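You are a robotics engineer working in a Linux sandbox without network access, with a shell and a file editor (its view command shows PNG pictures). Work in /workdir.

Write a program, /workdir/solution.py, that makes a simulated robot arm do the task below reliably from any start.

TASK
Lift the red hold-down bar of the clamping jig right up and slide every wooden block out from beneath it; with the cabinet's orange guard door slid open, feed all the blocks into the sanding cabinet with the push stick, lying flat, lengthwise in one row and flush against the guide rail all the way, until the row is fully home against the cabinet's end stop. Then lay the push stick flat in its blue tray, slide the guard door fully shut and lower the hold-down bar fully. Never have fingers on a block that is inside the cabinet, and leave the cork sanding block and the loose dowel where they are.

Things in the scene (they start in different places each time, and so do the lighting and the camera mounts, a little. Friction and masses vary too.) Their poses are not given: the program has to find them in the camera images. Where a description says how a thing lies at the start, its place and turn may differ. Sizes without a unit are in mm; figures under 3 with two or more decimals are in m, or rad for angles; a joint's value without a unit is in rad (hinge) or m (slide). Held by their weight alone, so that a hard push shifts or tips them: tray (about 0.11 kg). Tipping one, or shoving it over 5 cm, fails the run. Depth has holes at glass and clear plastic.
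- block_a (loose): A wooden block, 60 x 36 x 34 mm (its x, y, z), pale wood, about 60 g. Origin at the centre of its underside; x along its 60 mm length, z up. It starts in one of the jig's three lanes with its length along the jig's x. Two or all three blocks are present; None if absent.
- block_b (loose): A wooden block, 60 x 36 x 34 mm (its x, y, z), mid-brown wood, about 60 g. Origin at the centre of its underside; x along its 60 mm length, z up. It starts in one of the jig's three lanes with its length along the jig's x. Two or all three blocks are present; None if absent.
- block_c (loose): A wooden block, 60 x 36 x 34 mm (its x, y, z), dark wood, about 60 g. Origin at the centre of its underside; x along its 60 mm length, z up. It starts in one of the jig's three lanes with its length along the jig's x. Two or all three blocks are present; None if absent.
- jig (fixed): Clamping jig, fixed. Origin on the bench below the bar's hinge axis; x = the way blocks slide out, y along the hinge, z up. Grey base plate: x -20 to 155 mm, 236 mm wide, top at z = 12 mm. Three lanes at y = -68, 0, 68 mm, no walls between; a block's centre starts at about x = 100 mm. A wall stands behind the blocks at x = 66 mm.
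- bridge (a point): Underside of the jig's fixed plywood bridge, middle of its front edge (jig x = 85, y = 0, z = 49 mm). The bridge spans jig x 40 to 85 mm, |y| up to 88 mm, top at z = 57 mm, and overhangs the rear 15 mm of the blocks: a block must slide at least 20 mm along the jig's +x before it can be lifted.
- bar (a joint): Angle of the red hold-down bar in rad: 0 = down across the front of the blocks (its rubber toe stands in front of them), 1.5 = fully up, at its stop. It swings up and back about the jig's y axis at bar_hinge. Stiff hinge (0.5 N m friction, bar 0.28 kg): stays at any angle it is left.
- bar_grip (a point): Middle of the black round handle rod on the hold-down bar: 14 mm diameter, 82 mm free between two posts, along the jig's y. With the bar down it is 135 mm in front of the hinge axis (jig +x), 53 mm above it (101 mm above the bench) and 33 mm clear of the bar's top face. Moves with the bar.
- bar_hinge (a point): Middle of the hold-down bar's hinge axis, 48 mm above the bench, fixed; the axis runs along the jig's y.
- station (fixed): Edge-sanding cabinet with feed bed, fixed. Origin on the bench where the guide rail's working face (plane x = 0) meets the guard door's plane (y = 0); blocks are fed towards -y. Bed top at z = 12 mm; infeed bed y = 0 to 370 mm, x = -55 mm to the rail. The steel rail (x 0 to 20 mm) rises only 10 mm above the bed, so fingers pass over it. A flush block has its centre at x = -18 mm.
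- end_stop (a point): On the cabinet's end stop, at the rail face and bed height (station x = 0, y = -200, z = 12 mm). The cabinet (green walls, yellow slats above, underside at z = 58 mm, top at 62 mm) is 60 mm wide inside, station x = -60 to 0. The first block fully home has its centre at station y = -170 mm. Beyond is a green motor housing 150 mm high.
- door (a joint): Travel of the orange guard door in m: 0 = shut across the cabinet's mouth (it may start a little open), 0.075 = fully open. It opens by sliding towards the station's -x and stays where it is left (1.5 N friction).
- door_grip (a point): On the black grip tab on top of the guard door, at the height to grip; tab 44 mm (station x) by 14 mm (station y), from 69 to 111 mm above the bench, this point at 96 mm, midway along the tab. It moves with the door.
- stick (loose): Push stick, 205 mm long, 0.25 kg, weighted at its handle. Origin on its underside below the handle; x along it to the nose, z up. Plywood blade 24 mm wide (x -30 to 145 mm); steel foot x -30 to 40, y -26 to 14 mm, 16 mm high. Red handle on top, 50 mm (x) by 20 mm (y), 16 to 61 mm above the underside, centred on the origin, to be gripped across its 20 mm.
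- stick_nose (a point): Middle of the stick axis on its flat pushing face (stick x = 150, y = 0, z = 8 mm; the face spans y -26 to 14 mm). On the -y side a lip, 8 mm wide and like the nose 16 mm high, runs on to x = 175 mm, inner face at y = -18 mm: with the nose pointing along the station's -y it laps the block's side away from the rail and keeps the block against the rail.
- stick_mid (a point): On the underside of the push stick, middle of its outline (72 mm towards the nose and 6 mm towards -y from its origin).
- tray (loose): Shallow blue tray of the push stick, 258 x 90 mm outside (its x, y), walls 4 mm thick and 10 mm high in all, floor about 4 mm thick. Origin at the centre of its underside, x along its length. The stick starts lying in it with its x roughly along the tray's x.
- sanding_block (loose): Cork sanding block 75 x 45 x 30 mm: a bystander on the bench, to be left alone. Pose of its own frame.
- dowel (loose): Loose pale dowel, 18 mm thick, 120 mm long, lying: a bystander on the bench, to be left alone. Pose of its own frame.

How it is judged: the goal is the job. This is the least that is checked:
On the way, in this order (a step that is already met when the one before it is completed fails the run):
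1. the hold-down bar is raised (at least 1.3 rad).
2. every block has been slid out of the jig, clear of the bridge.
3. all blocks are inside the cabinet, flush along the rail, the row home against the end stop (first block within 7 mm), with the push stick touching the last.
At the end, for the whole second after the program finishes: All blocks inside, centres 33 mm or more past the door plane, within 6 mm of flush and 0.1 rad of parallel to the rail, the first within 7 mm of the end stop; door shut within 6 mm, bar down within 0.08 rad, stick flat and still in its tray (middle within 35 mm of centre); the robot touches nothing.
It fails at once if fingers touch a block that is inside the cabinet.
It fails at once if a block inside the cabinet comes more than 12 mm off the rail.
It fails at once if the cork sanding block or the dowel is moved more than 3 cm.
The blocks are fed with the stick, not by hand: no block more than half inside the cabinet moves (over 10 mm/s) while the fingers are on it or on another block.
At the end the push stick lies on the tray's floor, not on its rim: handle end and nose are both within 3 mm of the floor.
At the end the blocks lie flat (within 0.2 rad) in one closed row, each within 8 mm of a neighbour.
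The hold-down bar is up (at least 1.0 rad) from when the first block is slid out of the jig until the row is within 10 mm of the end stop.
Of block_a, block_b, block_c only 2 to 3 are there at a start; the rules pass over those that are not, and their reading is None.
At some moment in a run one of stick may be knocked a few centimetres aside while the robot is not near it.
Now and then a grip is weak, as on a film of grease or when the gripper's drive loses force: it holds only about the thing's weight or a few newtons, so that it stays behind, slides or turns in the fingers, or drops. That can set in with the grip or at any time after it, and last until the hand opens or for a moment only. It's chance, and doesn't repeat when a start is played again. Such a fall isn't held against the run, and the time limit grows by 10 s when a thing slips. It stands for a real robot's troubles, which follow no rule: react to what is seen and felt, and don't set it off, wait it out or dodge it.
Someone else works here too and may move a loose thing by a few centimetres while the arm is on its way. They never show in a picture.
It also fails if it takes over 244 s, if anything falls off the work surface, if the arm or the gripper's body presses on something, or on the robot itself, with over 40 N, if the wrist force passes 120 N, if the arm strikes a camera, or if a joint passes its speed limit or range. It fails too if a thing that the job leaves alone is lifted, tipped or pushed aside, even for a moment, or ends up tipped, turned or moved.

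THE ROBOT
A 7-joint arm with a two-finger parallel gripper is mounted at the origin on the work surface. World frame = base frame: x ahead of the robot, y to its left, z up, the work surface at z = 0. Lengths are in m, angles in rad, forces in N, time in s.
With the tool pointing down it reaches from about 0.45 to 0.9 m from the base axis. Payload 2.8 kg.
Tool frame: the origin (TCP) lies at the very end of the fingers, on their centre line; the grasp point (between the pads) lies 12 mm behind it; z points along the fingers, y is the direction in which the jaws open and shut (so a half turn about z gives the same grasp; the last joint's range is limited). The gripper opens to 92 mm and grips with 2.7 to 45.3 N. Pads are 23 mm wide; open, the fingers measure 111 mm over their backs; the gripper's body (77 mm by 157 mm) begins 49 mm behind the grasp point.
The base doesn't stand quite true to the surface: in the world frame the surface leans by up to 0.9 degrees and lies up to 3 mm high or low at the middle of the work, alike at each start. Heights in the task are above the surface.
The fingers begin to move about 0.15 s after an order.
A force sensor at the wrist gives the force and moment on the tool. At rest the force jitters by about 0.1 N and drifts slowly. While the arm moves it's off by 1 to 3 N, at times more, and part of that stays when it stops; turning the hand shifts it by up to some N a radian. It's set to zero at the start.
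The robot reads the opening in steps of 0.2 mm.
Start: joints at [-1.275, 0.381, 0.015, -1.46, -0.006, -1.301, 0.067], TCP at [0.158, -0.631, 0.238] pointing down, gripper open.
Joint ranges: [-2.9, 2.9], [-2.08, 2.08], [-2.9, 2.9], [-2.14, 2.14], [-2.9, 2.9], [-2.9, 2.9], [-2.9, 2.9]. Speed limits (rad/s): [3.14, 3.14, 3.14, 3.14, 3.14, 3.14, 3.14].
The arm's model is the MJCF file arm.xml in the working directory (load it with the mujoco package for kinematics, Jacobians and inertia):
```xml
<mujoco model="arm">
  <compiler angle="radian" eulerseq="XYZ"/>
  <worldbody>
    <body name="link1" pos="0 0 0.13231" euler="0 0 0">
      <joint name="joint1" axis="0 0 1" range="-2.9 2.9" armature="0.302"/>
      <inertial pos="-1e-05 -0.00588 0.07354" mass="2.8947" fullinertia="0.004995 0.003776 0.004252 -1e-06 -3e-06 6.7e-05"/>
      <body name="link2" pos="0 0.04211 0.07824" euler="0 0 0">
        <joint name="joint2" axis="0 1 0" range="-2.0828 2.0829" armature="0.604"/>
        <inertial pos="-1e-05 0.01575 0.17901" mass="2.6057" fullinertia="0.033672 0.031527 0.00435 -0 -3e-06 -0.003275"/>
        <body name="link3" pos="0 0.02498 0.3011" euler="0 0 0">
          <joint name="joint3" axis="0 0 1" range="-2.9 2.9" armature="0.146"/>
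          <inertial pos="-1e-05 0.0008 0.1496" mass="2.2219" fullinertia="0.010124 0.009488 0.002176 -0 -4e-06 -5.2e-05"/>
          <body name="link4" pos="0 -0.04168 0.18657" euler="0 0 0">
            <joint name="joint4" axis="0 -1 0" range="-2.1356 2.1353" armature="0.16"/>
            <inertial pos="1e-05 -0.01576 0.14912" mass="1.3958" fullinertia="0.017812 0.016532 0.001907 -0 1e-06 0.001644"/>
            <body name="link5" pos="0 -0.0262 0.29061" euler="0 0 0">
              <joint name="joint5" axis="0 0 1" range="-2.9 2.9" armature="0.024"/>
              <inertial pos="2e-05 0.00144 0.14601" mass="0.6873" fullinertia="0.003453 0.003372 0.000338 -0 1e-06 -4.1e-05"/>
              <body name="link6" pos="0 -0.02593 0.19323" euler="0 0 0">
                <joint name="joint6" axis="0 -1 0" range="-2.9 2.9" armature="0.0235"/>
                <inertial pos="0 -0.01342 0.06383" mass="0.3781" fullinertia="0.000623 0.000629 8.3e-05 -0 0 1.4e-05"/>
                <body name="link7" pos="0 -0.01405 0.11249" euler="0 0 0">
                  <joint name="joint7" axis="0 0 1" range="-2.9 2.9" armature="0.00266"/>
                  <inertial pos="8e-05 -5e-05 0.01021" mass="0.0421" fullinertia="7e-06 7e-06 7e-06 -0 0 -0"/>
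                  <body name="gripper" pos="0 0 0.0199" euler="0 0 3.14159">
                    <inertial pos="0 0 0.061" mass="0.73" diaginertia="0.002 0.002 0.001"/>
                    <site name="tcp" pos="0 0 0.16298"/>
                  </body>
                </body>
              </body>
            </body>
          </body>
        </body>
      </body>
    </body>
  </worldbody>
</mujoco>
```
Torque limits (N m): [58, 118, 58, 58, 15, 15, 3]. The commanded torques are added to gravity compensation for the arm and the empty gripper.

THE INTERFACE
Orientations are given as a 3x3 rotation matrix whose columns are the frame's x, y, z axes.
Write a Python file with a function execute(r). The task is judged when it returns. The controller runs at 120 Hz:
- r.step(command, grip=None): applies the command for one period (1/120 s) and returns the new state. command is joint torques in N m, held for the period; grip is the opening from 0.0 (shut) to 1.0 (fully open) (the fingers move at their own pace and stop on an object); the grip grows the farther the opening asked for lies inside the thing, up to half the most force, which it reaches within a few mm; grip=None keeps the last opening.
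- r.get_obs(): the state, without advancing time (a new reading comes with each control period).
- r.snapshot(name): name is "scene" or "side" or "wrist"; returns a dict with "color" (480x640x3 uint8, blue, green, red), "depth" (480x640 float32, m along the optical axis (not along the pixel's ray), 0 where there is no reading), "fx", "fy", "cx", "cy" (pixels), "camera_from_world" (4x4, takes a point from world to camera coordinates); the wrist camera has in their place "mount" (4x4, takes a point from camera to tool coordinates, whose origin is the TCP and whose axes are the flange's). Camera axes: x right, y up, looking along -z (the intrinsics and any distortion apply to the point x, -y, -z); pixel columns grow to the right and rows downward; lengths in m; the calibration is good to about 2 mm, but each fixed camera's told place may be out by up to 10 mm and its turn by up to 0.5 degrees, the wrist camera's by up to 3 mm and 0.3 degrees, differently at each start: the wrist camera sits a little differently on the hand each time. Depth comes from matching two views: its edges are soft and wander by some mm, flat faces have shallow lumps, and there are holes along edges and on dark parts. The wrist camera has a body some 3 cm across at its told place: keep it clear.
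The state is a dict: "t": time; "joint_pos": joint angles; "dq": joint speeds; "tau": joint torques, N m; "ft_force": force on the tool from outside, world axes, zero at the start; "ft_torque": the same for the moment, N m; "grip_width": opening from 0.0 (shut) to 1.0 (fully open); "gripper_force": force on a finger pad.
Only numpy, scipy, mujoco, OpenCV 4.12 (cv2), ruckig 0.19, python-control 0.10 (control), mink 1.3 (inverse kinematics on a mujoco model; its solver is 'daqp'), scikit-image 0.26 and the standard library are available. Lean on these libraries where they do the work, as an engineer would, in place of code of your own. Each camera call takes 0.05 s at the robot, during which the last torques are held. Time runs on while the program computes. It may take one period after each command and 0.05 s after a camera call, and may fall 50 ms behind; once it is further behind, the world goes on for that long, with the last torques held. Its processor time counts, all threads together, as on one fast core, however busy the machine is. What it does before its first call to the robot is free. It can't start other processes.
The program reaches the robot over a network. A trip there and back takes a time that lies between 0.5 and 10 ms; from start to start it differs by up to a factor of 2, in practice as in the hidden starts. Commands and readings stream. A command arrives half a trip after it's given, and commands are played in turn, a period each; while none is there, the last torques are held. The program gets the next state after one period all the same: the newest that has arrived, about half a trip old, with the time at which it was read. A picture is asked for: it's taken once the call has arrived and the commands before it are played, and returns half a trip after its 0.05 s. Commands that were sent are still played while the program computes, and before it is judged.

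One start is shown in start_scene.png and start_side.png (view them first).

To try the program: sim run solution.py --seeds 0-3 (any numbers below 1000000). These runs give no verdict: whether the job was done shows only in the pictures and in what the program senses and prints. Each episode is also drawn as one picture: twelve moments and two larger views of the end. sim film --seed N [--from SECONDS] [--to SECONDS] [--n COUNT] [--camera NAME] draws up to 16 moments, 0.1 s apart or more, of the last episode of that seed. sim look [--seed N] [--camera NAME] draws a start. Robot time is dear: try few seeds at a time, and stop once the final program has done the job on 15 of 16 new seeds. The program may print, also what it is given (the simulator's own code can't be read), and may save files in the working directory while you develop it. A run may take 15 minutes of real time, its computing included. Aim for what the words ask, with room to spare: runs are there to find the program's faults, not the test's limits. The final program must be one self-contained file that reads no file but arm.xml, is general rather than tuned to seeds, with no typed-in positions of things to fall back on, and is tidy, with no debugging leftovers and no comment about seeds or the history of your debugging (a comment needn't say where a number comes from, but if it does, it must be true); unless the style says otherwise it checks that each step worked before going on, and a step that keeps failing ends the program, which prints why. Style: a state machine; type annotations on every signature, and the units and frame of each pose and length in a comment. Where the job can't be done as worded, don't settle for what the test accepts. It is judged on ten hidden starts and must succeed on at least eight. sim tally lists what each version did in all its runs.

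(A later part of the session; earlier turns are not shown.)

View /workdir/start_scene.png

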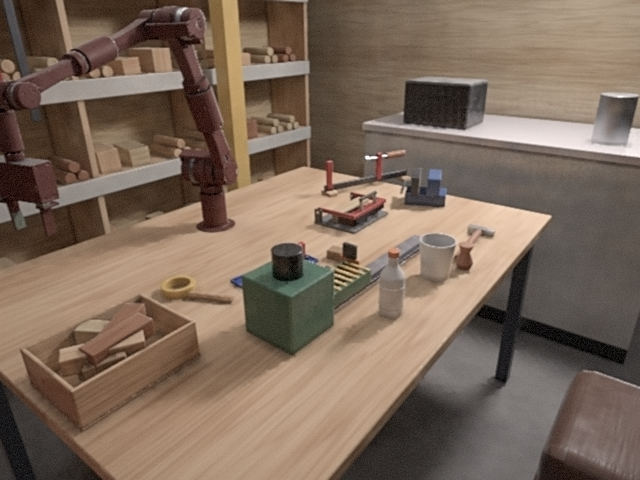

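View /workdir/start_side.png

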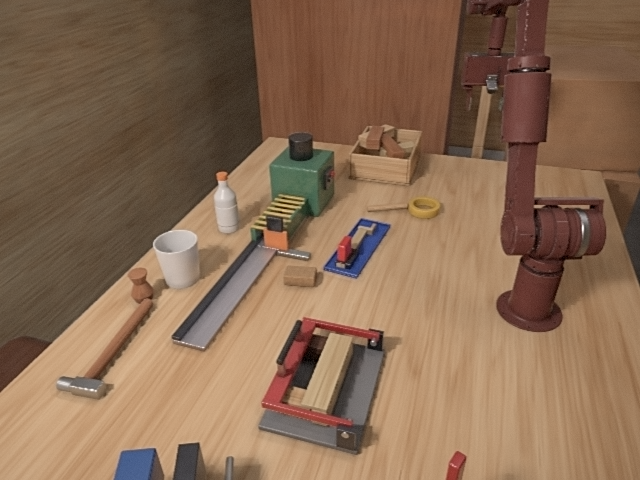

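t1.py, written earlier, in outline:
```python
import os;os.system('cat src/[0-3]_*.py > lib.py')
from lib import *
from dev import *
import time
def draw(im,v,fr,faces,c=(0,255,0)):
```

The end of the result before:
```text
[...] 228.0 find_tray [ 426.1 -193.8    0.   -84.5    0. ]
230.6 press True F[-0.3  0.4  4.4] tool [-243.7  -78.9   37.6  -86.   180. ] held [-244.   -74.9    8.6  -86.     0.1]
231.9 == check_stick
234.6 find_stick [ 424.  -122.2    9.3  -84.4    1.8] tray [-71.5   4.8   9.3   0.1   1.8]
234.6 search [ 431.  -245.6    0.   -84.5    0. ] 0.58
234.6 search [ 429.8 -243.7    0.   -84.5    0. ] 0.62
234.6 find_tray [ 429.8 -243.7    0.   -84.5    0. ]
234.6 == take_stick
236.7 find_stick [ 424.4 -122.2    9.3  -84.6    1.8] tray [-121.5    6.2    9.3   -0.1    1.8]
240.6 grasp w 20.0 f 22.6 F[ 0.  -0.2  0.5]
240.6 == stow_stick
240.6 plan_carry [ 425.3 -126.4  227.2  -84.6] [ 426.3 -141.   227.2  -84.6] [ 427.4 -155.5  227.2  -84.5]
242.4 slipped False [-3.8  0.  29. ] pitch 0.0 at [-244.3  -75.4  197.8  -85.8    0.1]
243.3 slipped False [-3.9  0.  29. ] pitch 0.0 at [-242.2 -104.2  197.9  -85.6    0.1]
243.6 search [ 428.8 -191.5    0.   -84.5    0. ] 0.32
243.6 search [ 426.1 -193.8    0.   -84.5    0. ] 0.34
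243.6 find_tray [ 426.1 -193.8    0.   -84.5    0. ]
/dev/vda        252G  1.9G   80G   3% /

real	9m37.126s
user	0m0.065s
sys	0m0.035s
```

```bash
cd /workdir; ls -la data; cat > t2.py <<'E'
from t1 import *
S,l=pickle.load(open('data/p2.pkl','rb'))
v=View(S[0],inverse(S[0]['camera_from_world']));v.shift(inverse(v.surface(.004)));H=HeightMap(v);o=[H.seen.copy()]
for s in S[1:-1]:
    w=View(s,fk(s['q'])@s['mount']);w.hide_hand(fk(s['q']),.092);H.update(w)
o+=[H.seen,H.kept]
cv2.imwrite('m.png',cv2.resize(np.hstack([cv2.applyColorMap((x.T[::-1]/.22*255).astype(np.uint8),cv2.COLORMAP_TURBO) for x in o]),None,fx=2,fy=2,interpolation=0))
E
python t2.py
```

View /workdir/m.png

View /workdir/pics/film_6_0.png

```text
total 103196
drwxr-xr-x 2 agent agent     4096 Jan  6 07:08 .
drwxr-xr-x 7 agent agent     4096 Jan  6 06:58 ..
-rw-r--r-- 1 agent agent  6452869 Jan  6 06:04 p0.pkl
-rw-r--r-- 1 agent agent  9057993 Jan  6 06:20 p1.pkl
-rw-r--r-- 1 agent agent 23021881 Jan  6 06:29 p2.pkl
-rw-r--r-- 1 agent agent 67108864 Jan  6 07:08 s0.pkl
-rw-r--r-- 1 agent agent    12828 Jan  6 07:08 s0.txt
Traceback (most recent call last):
  File "/workdir/t2.py", line 3, in <module>
    v=View(S[0],inverse(S[0]['camera_from_world']));v.shift(inverse(v.surface(.004)));H=HeightMap(v);o=[H.seen.copy()]
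                                                                                        ^^^^^^^^^
NameError: name 'HeightMap' is not defined
```

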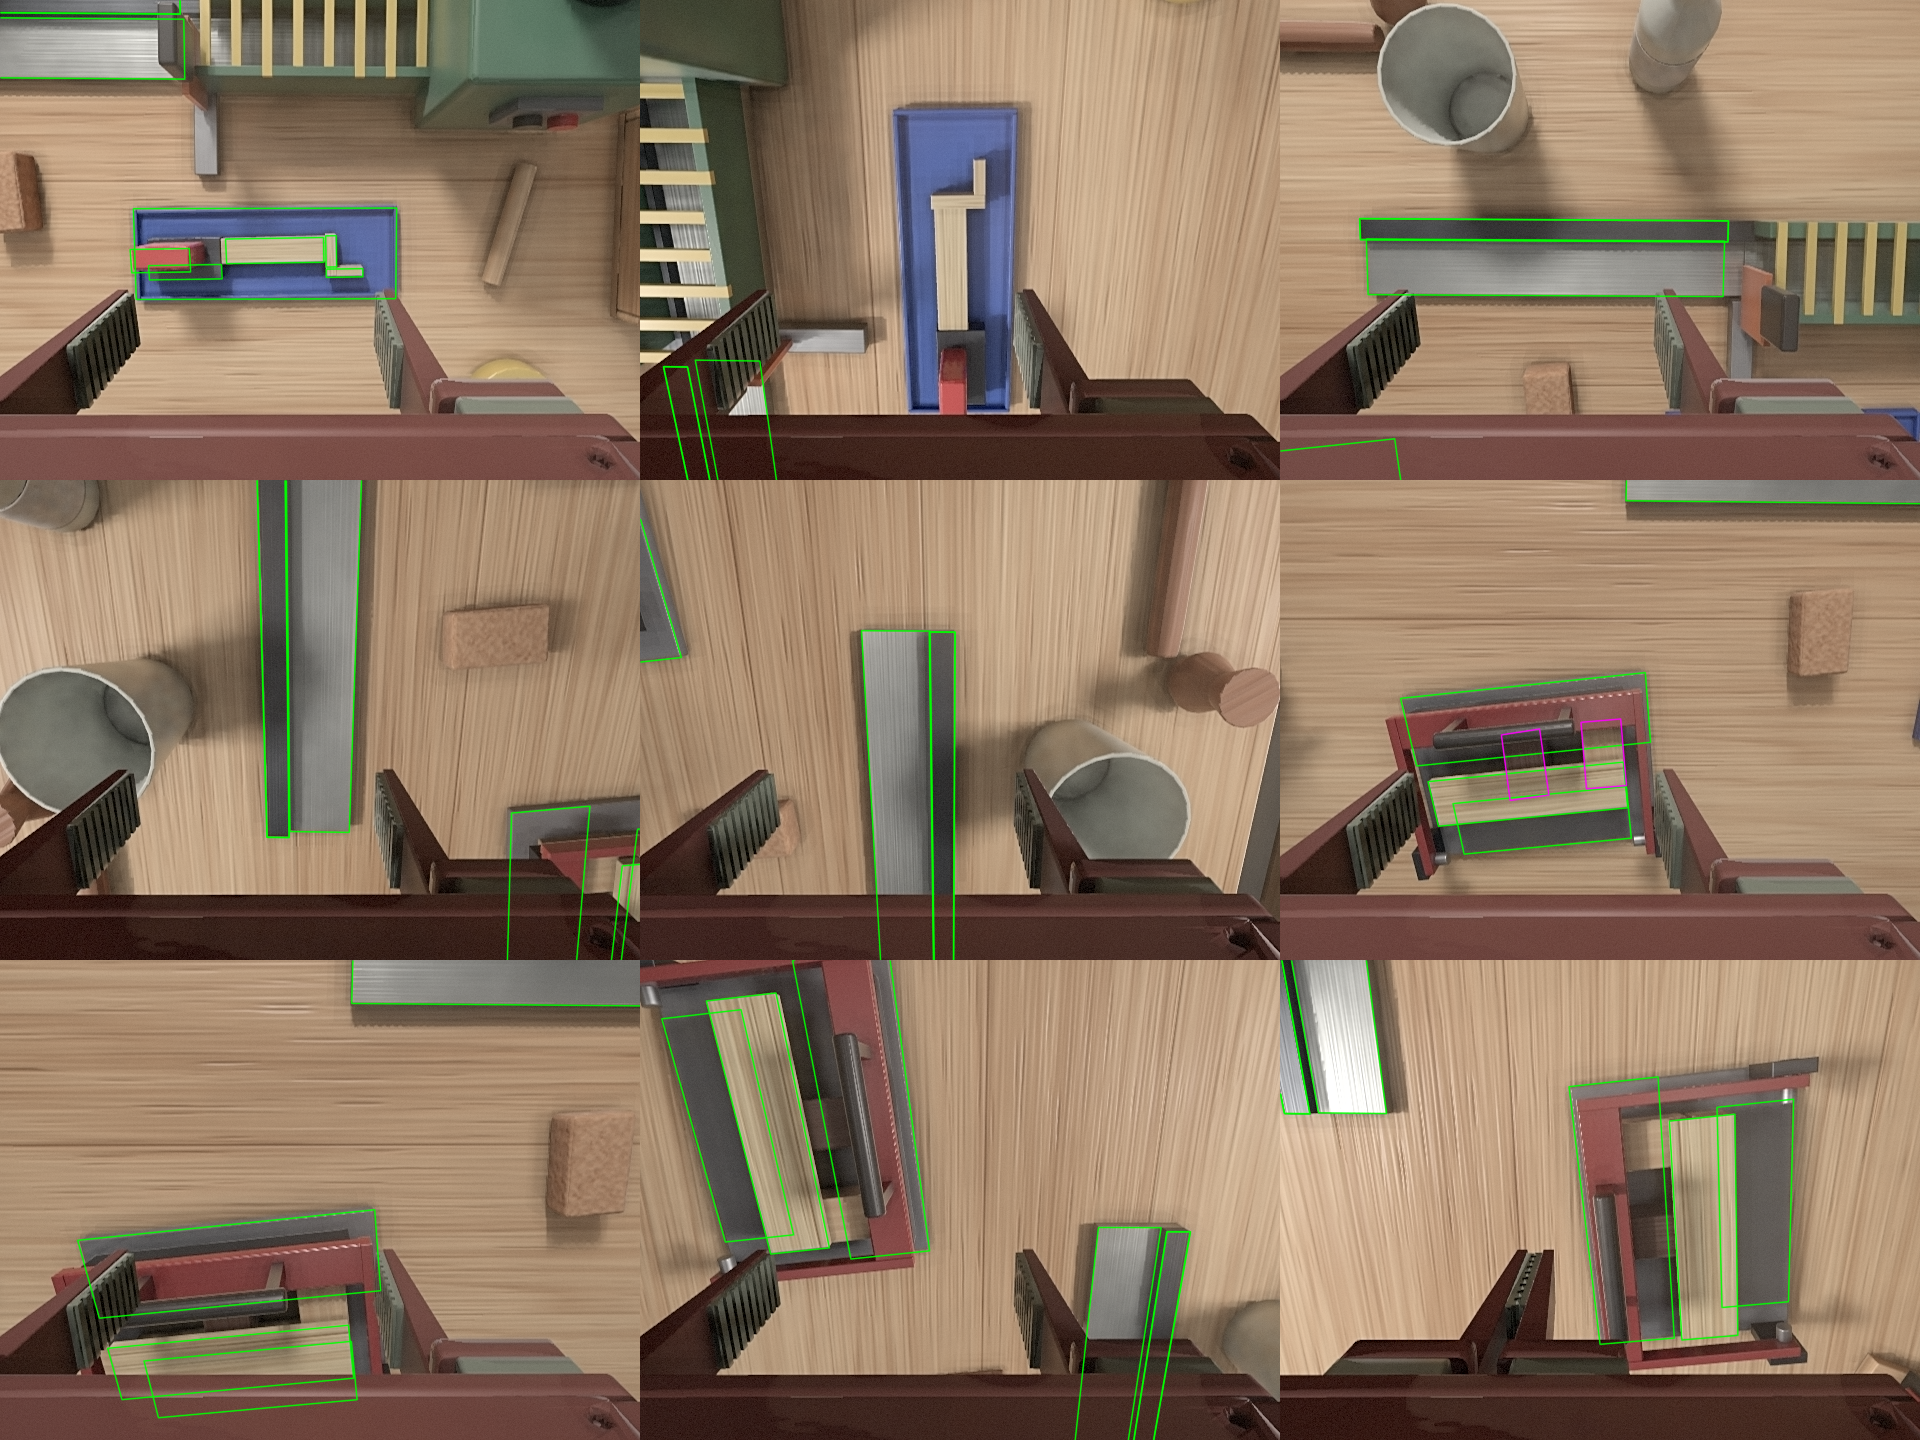

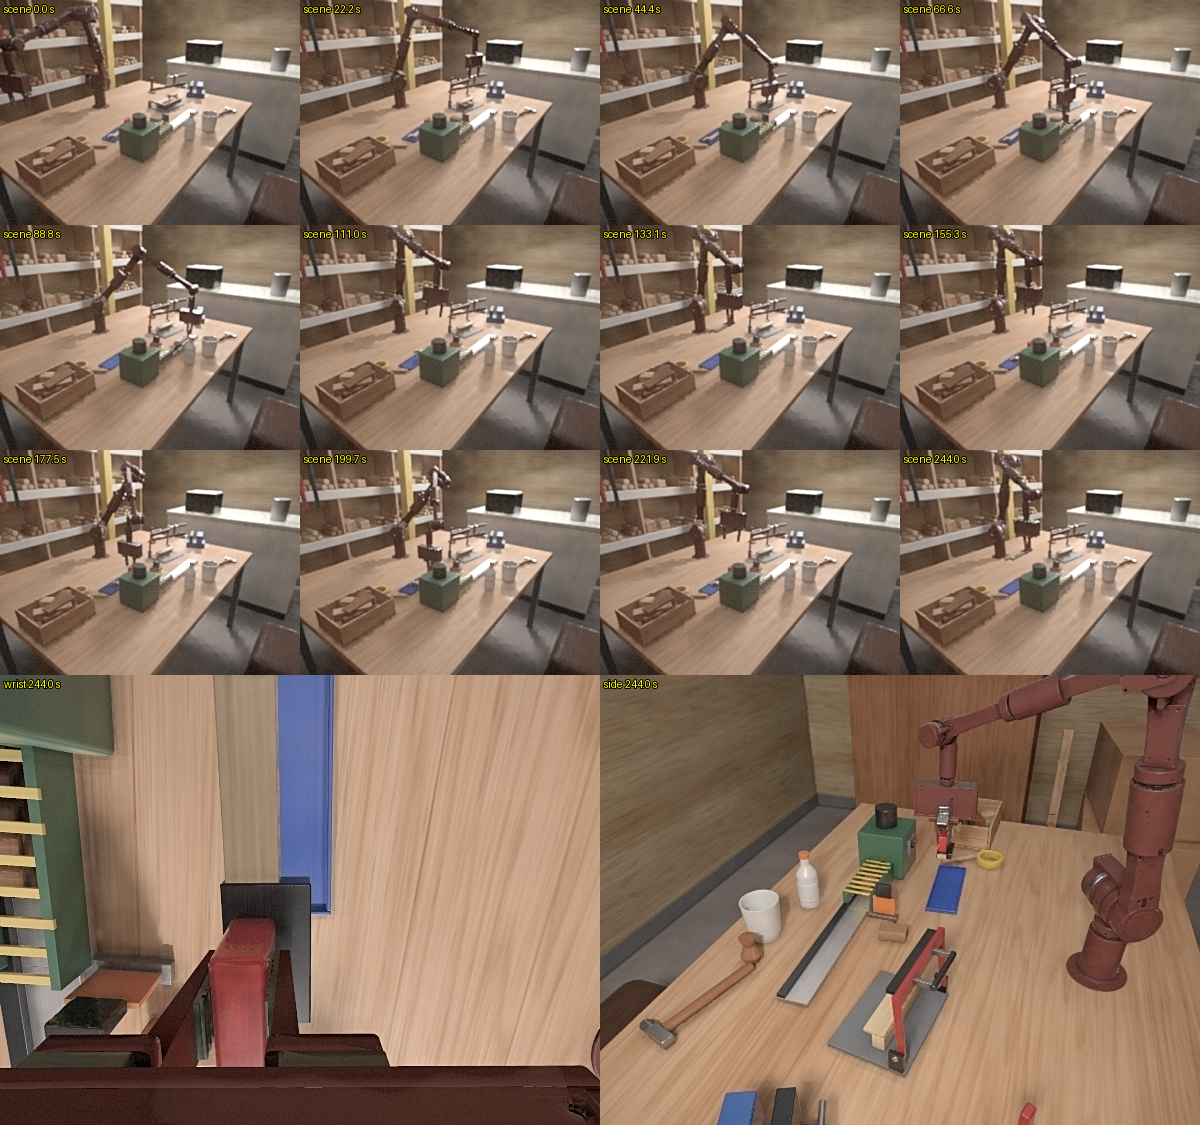

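```bash
cd /workdir; sed -i 's/\[0-3\]_/[0-5]_/' t1.py; python t2.py; rm data/s0.pkl
```

View /workdir/m.png

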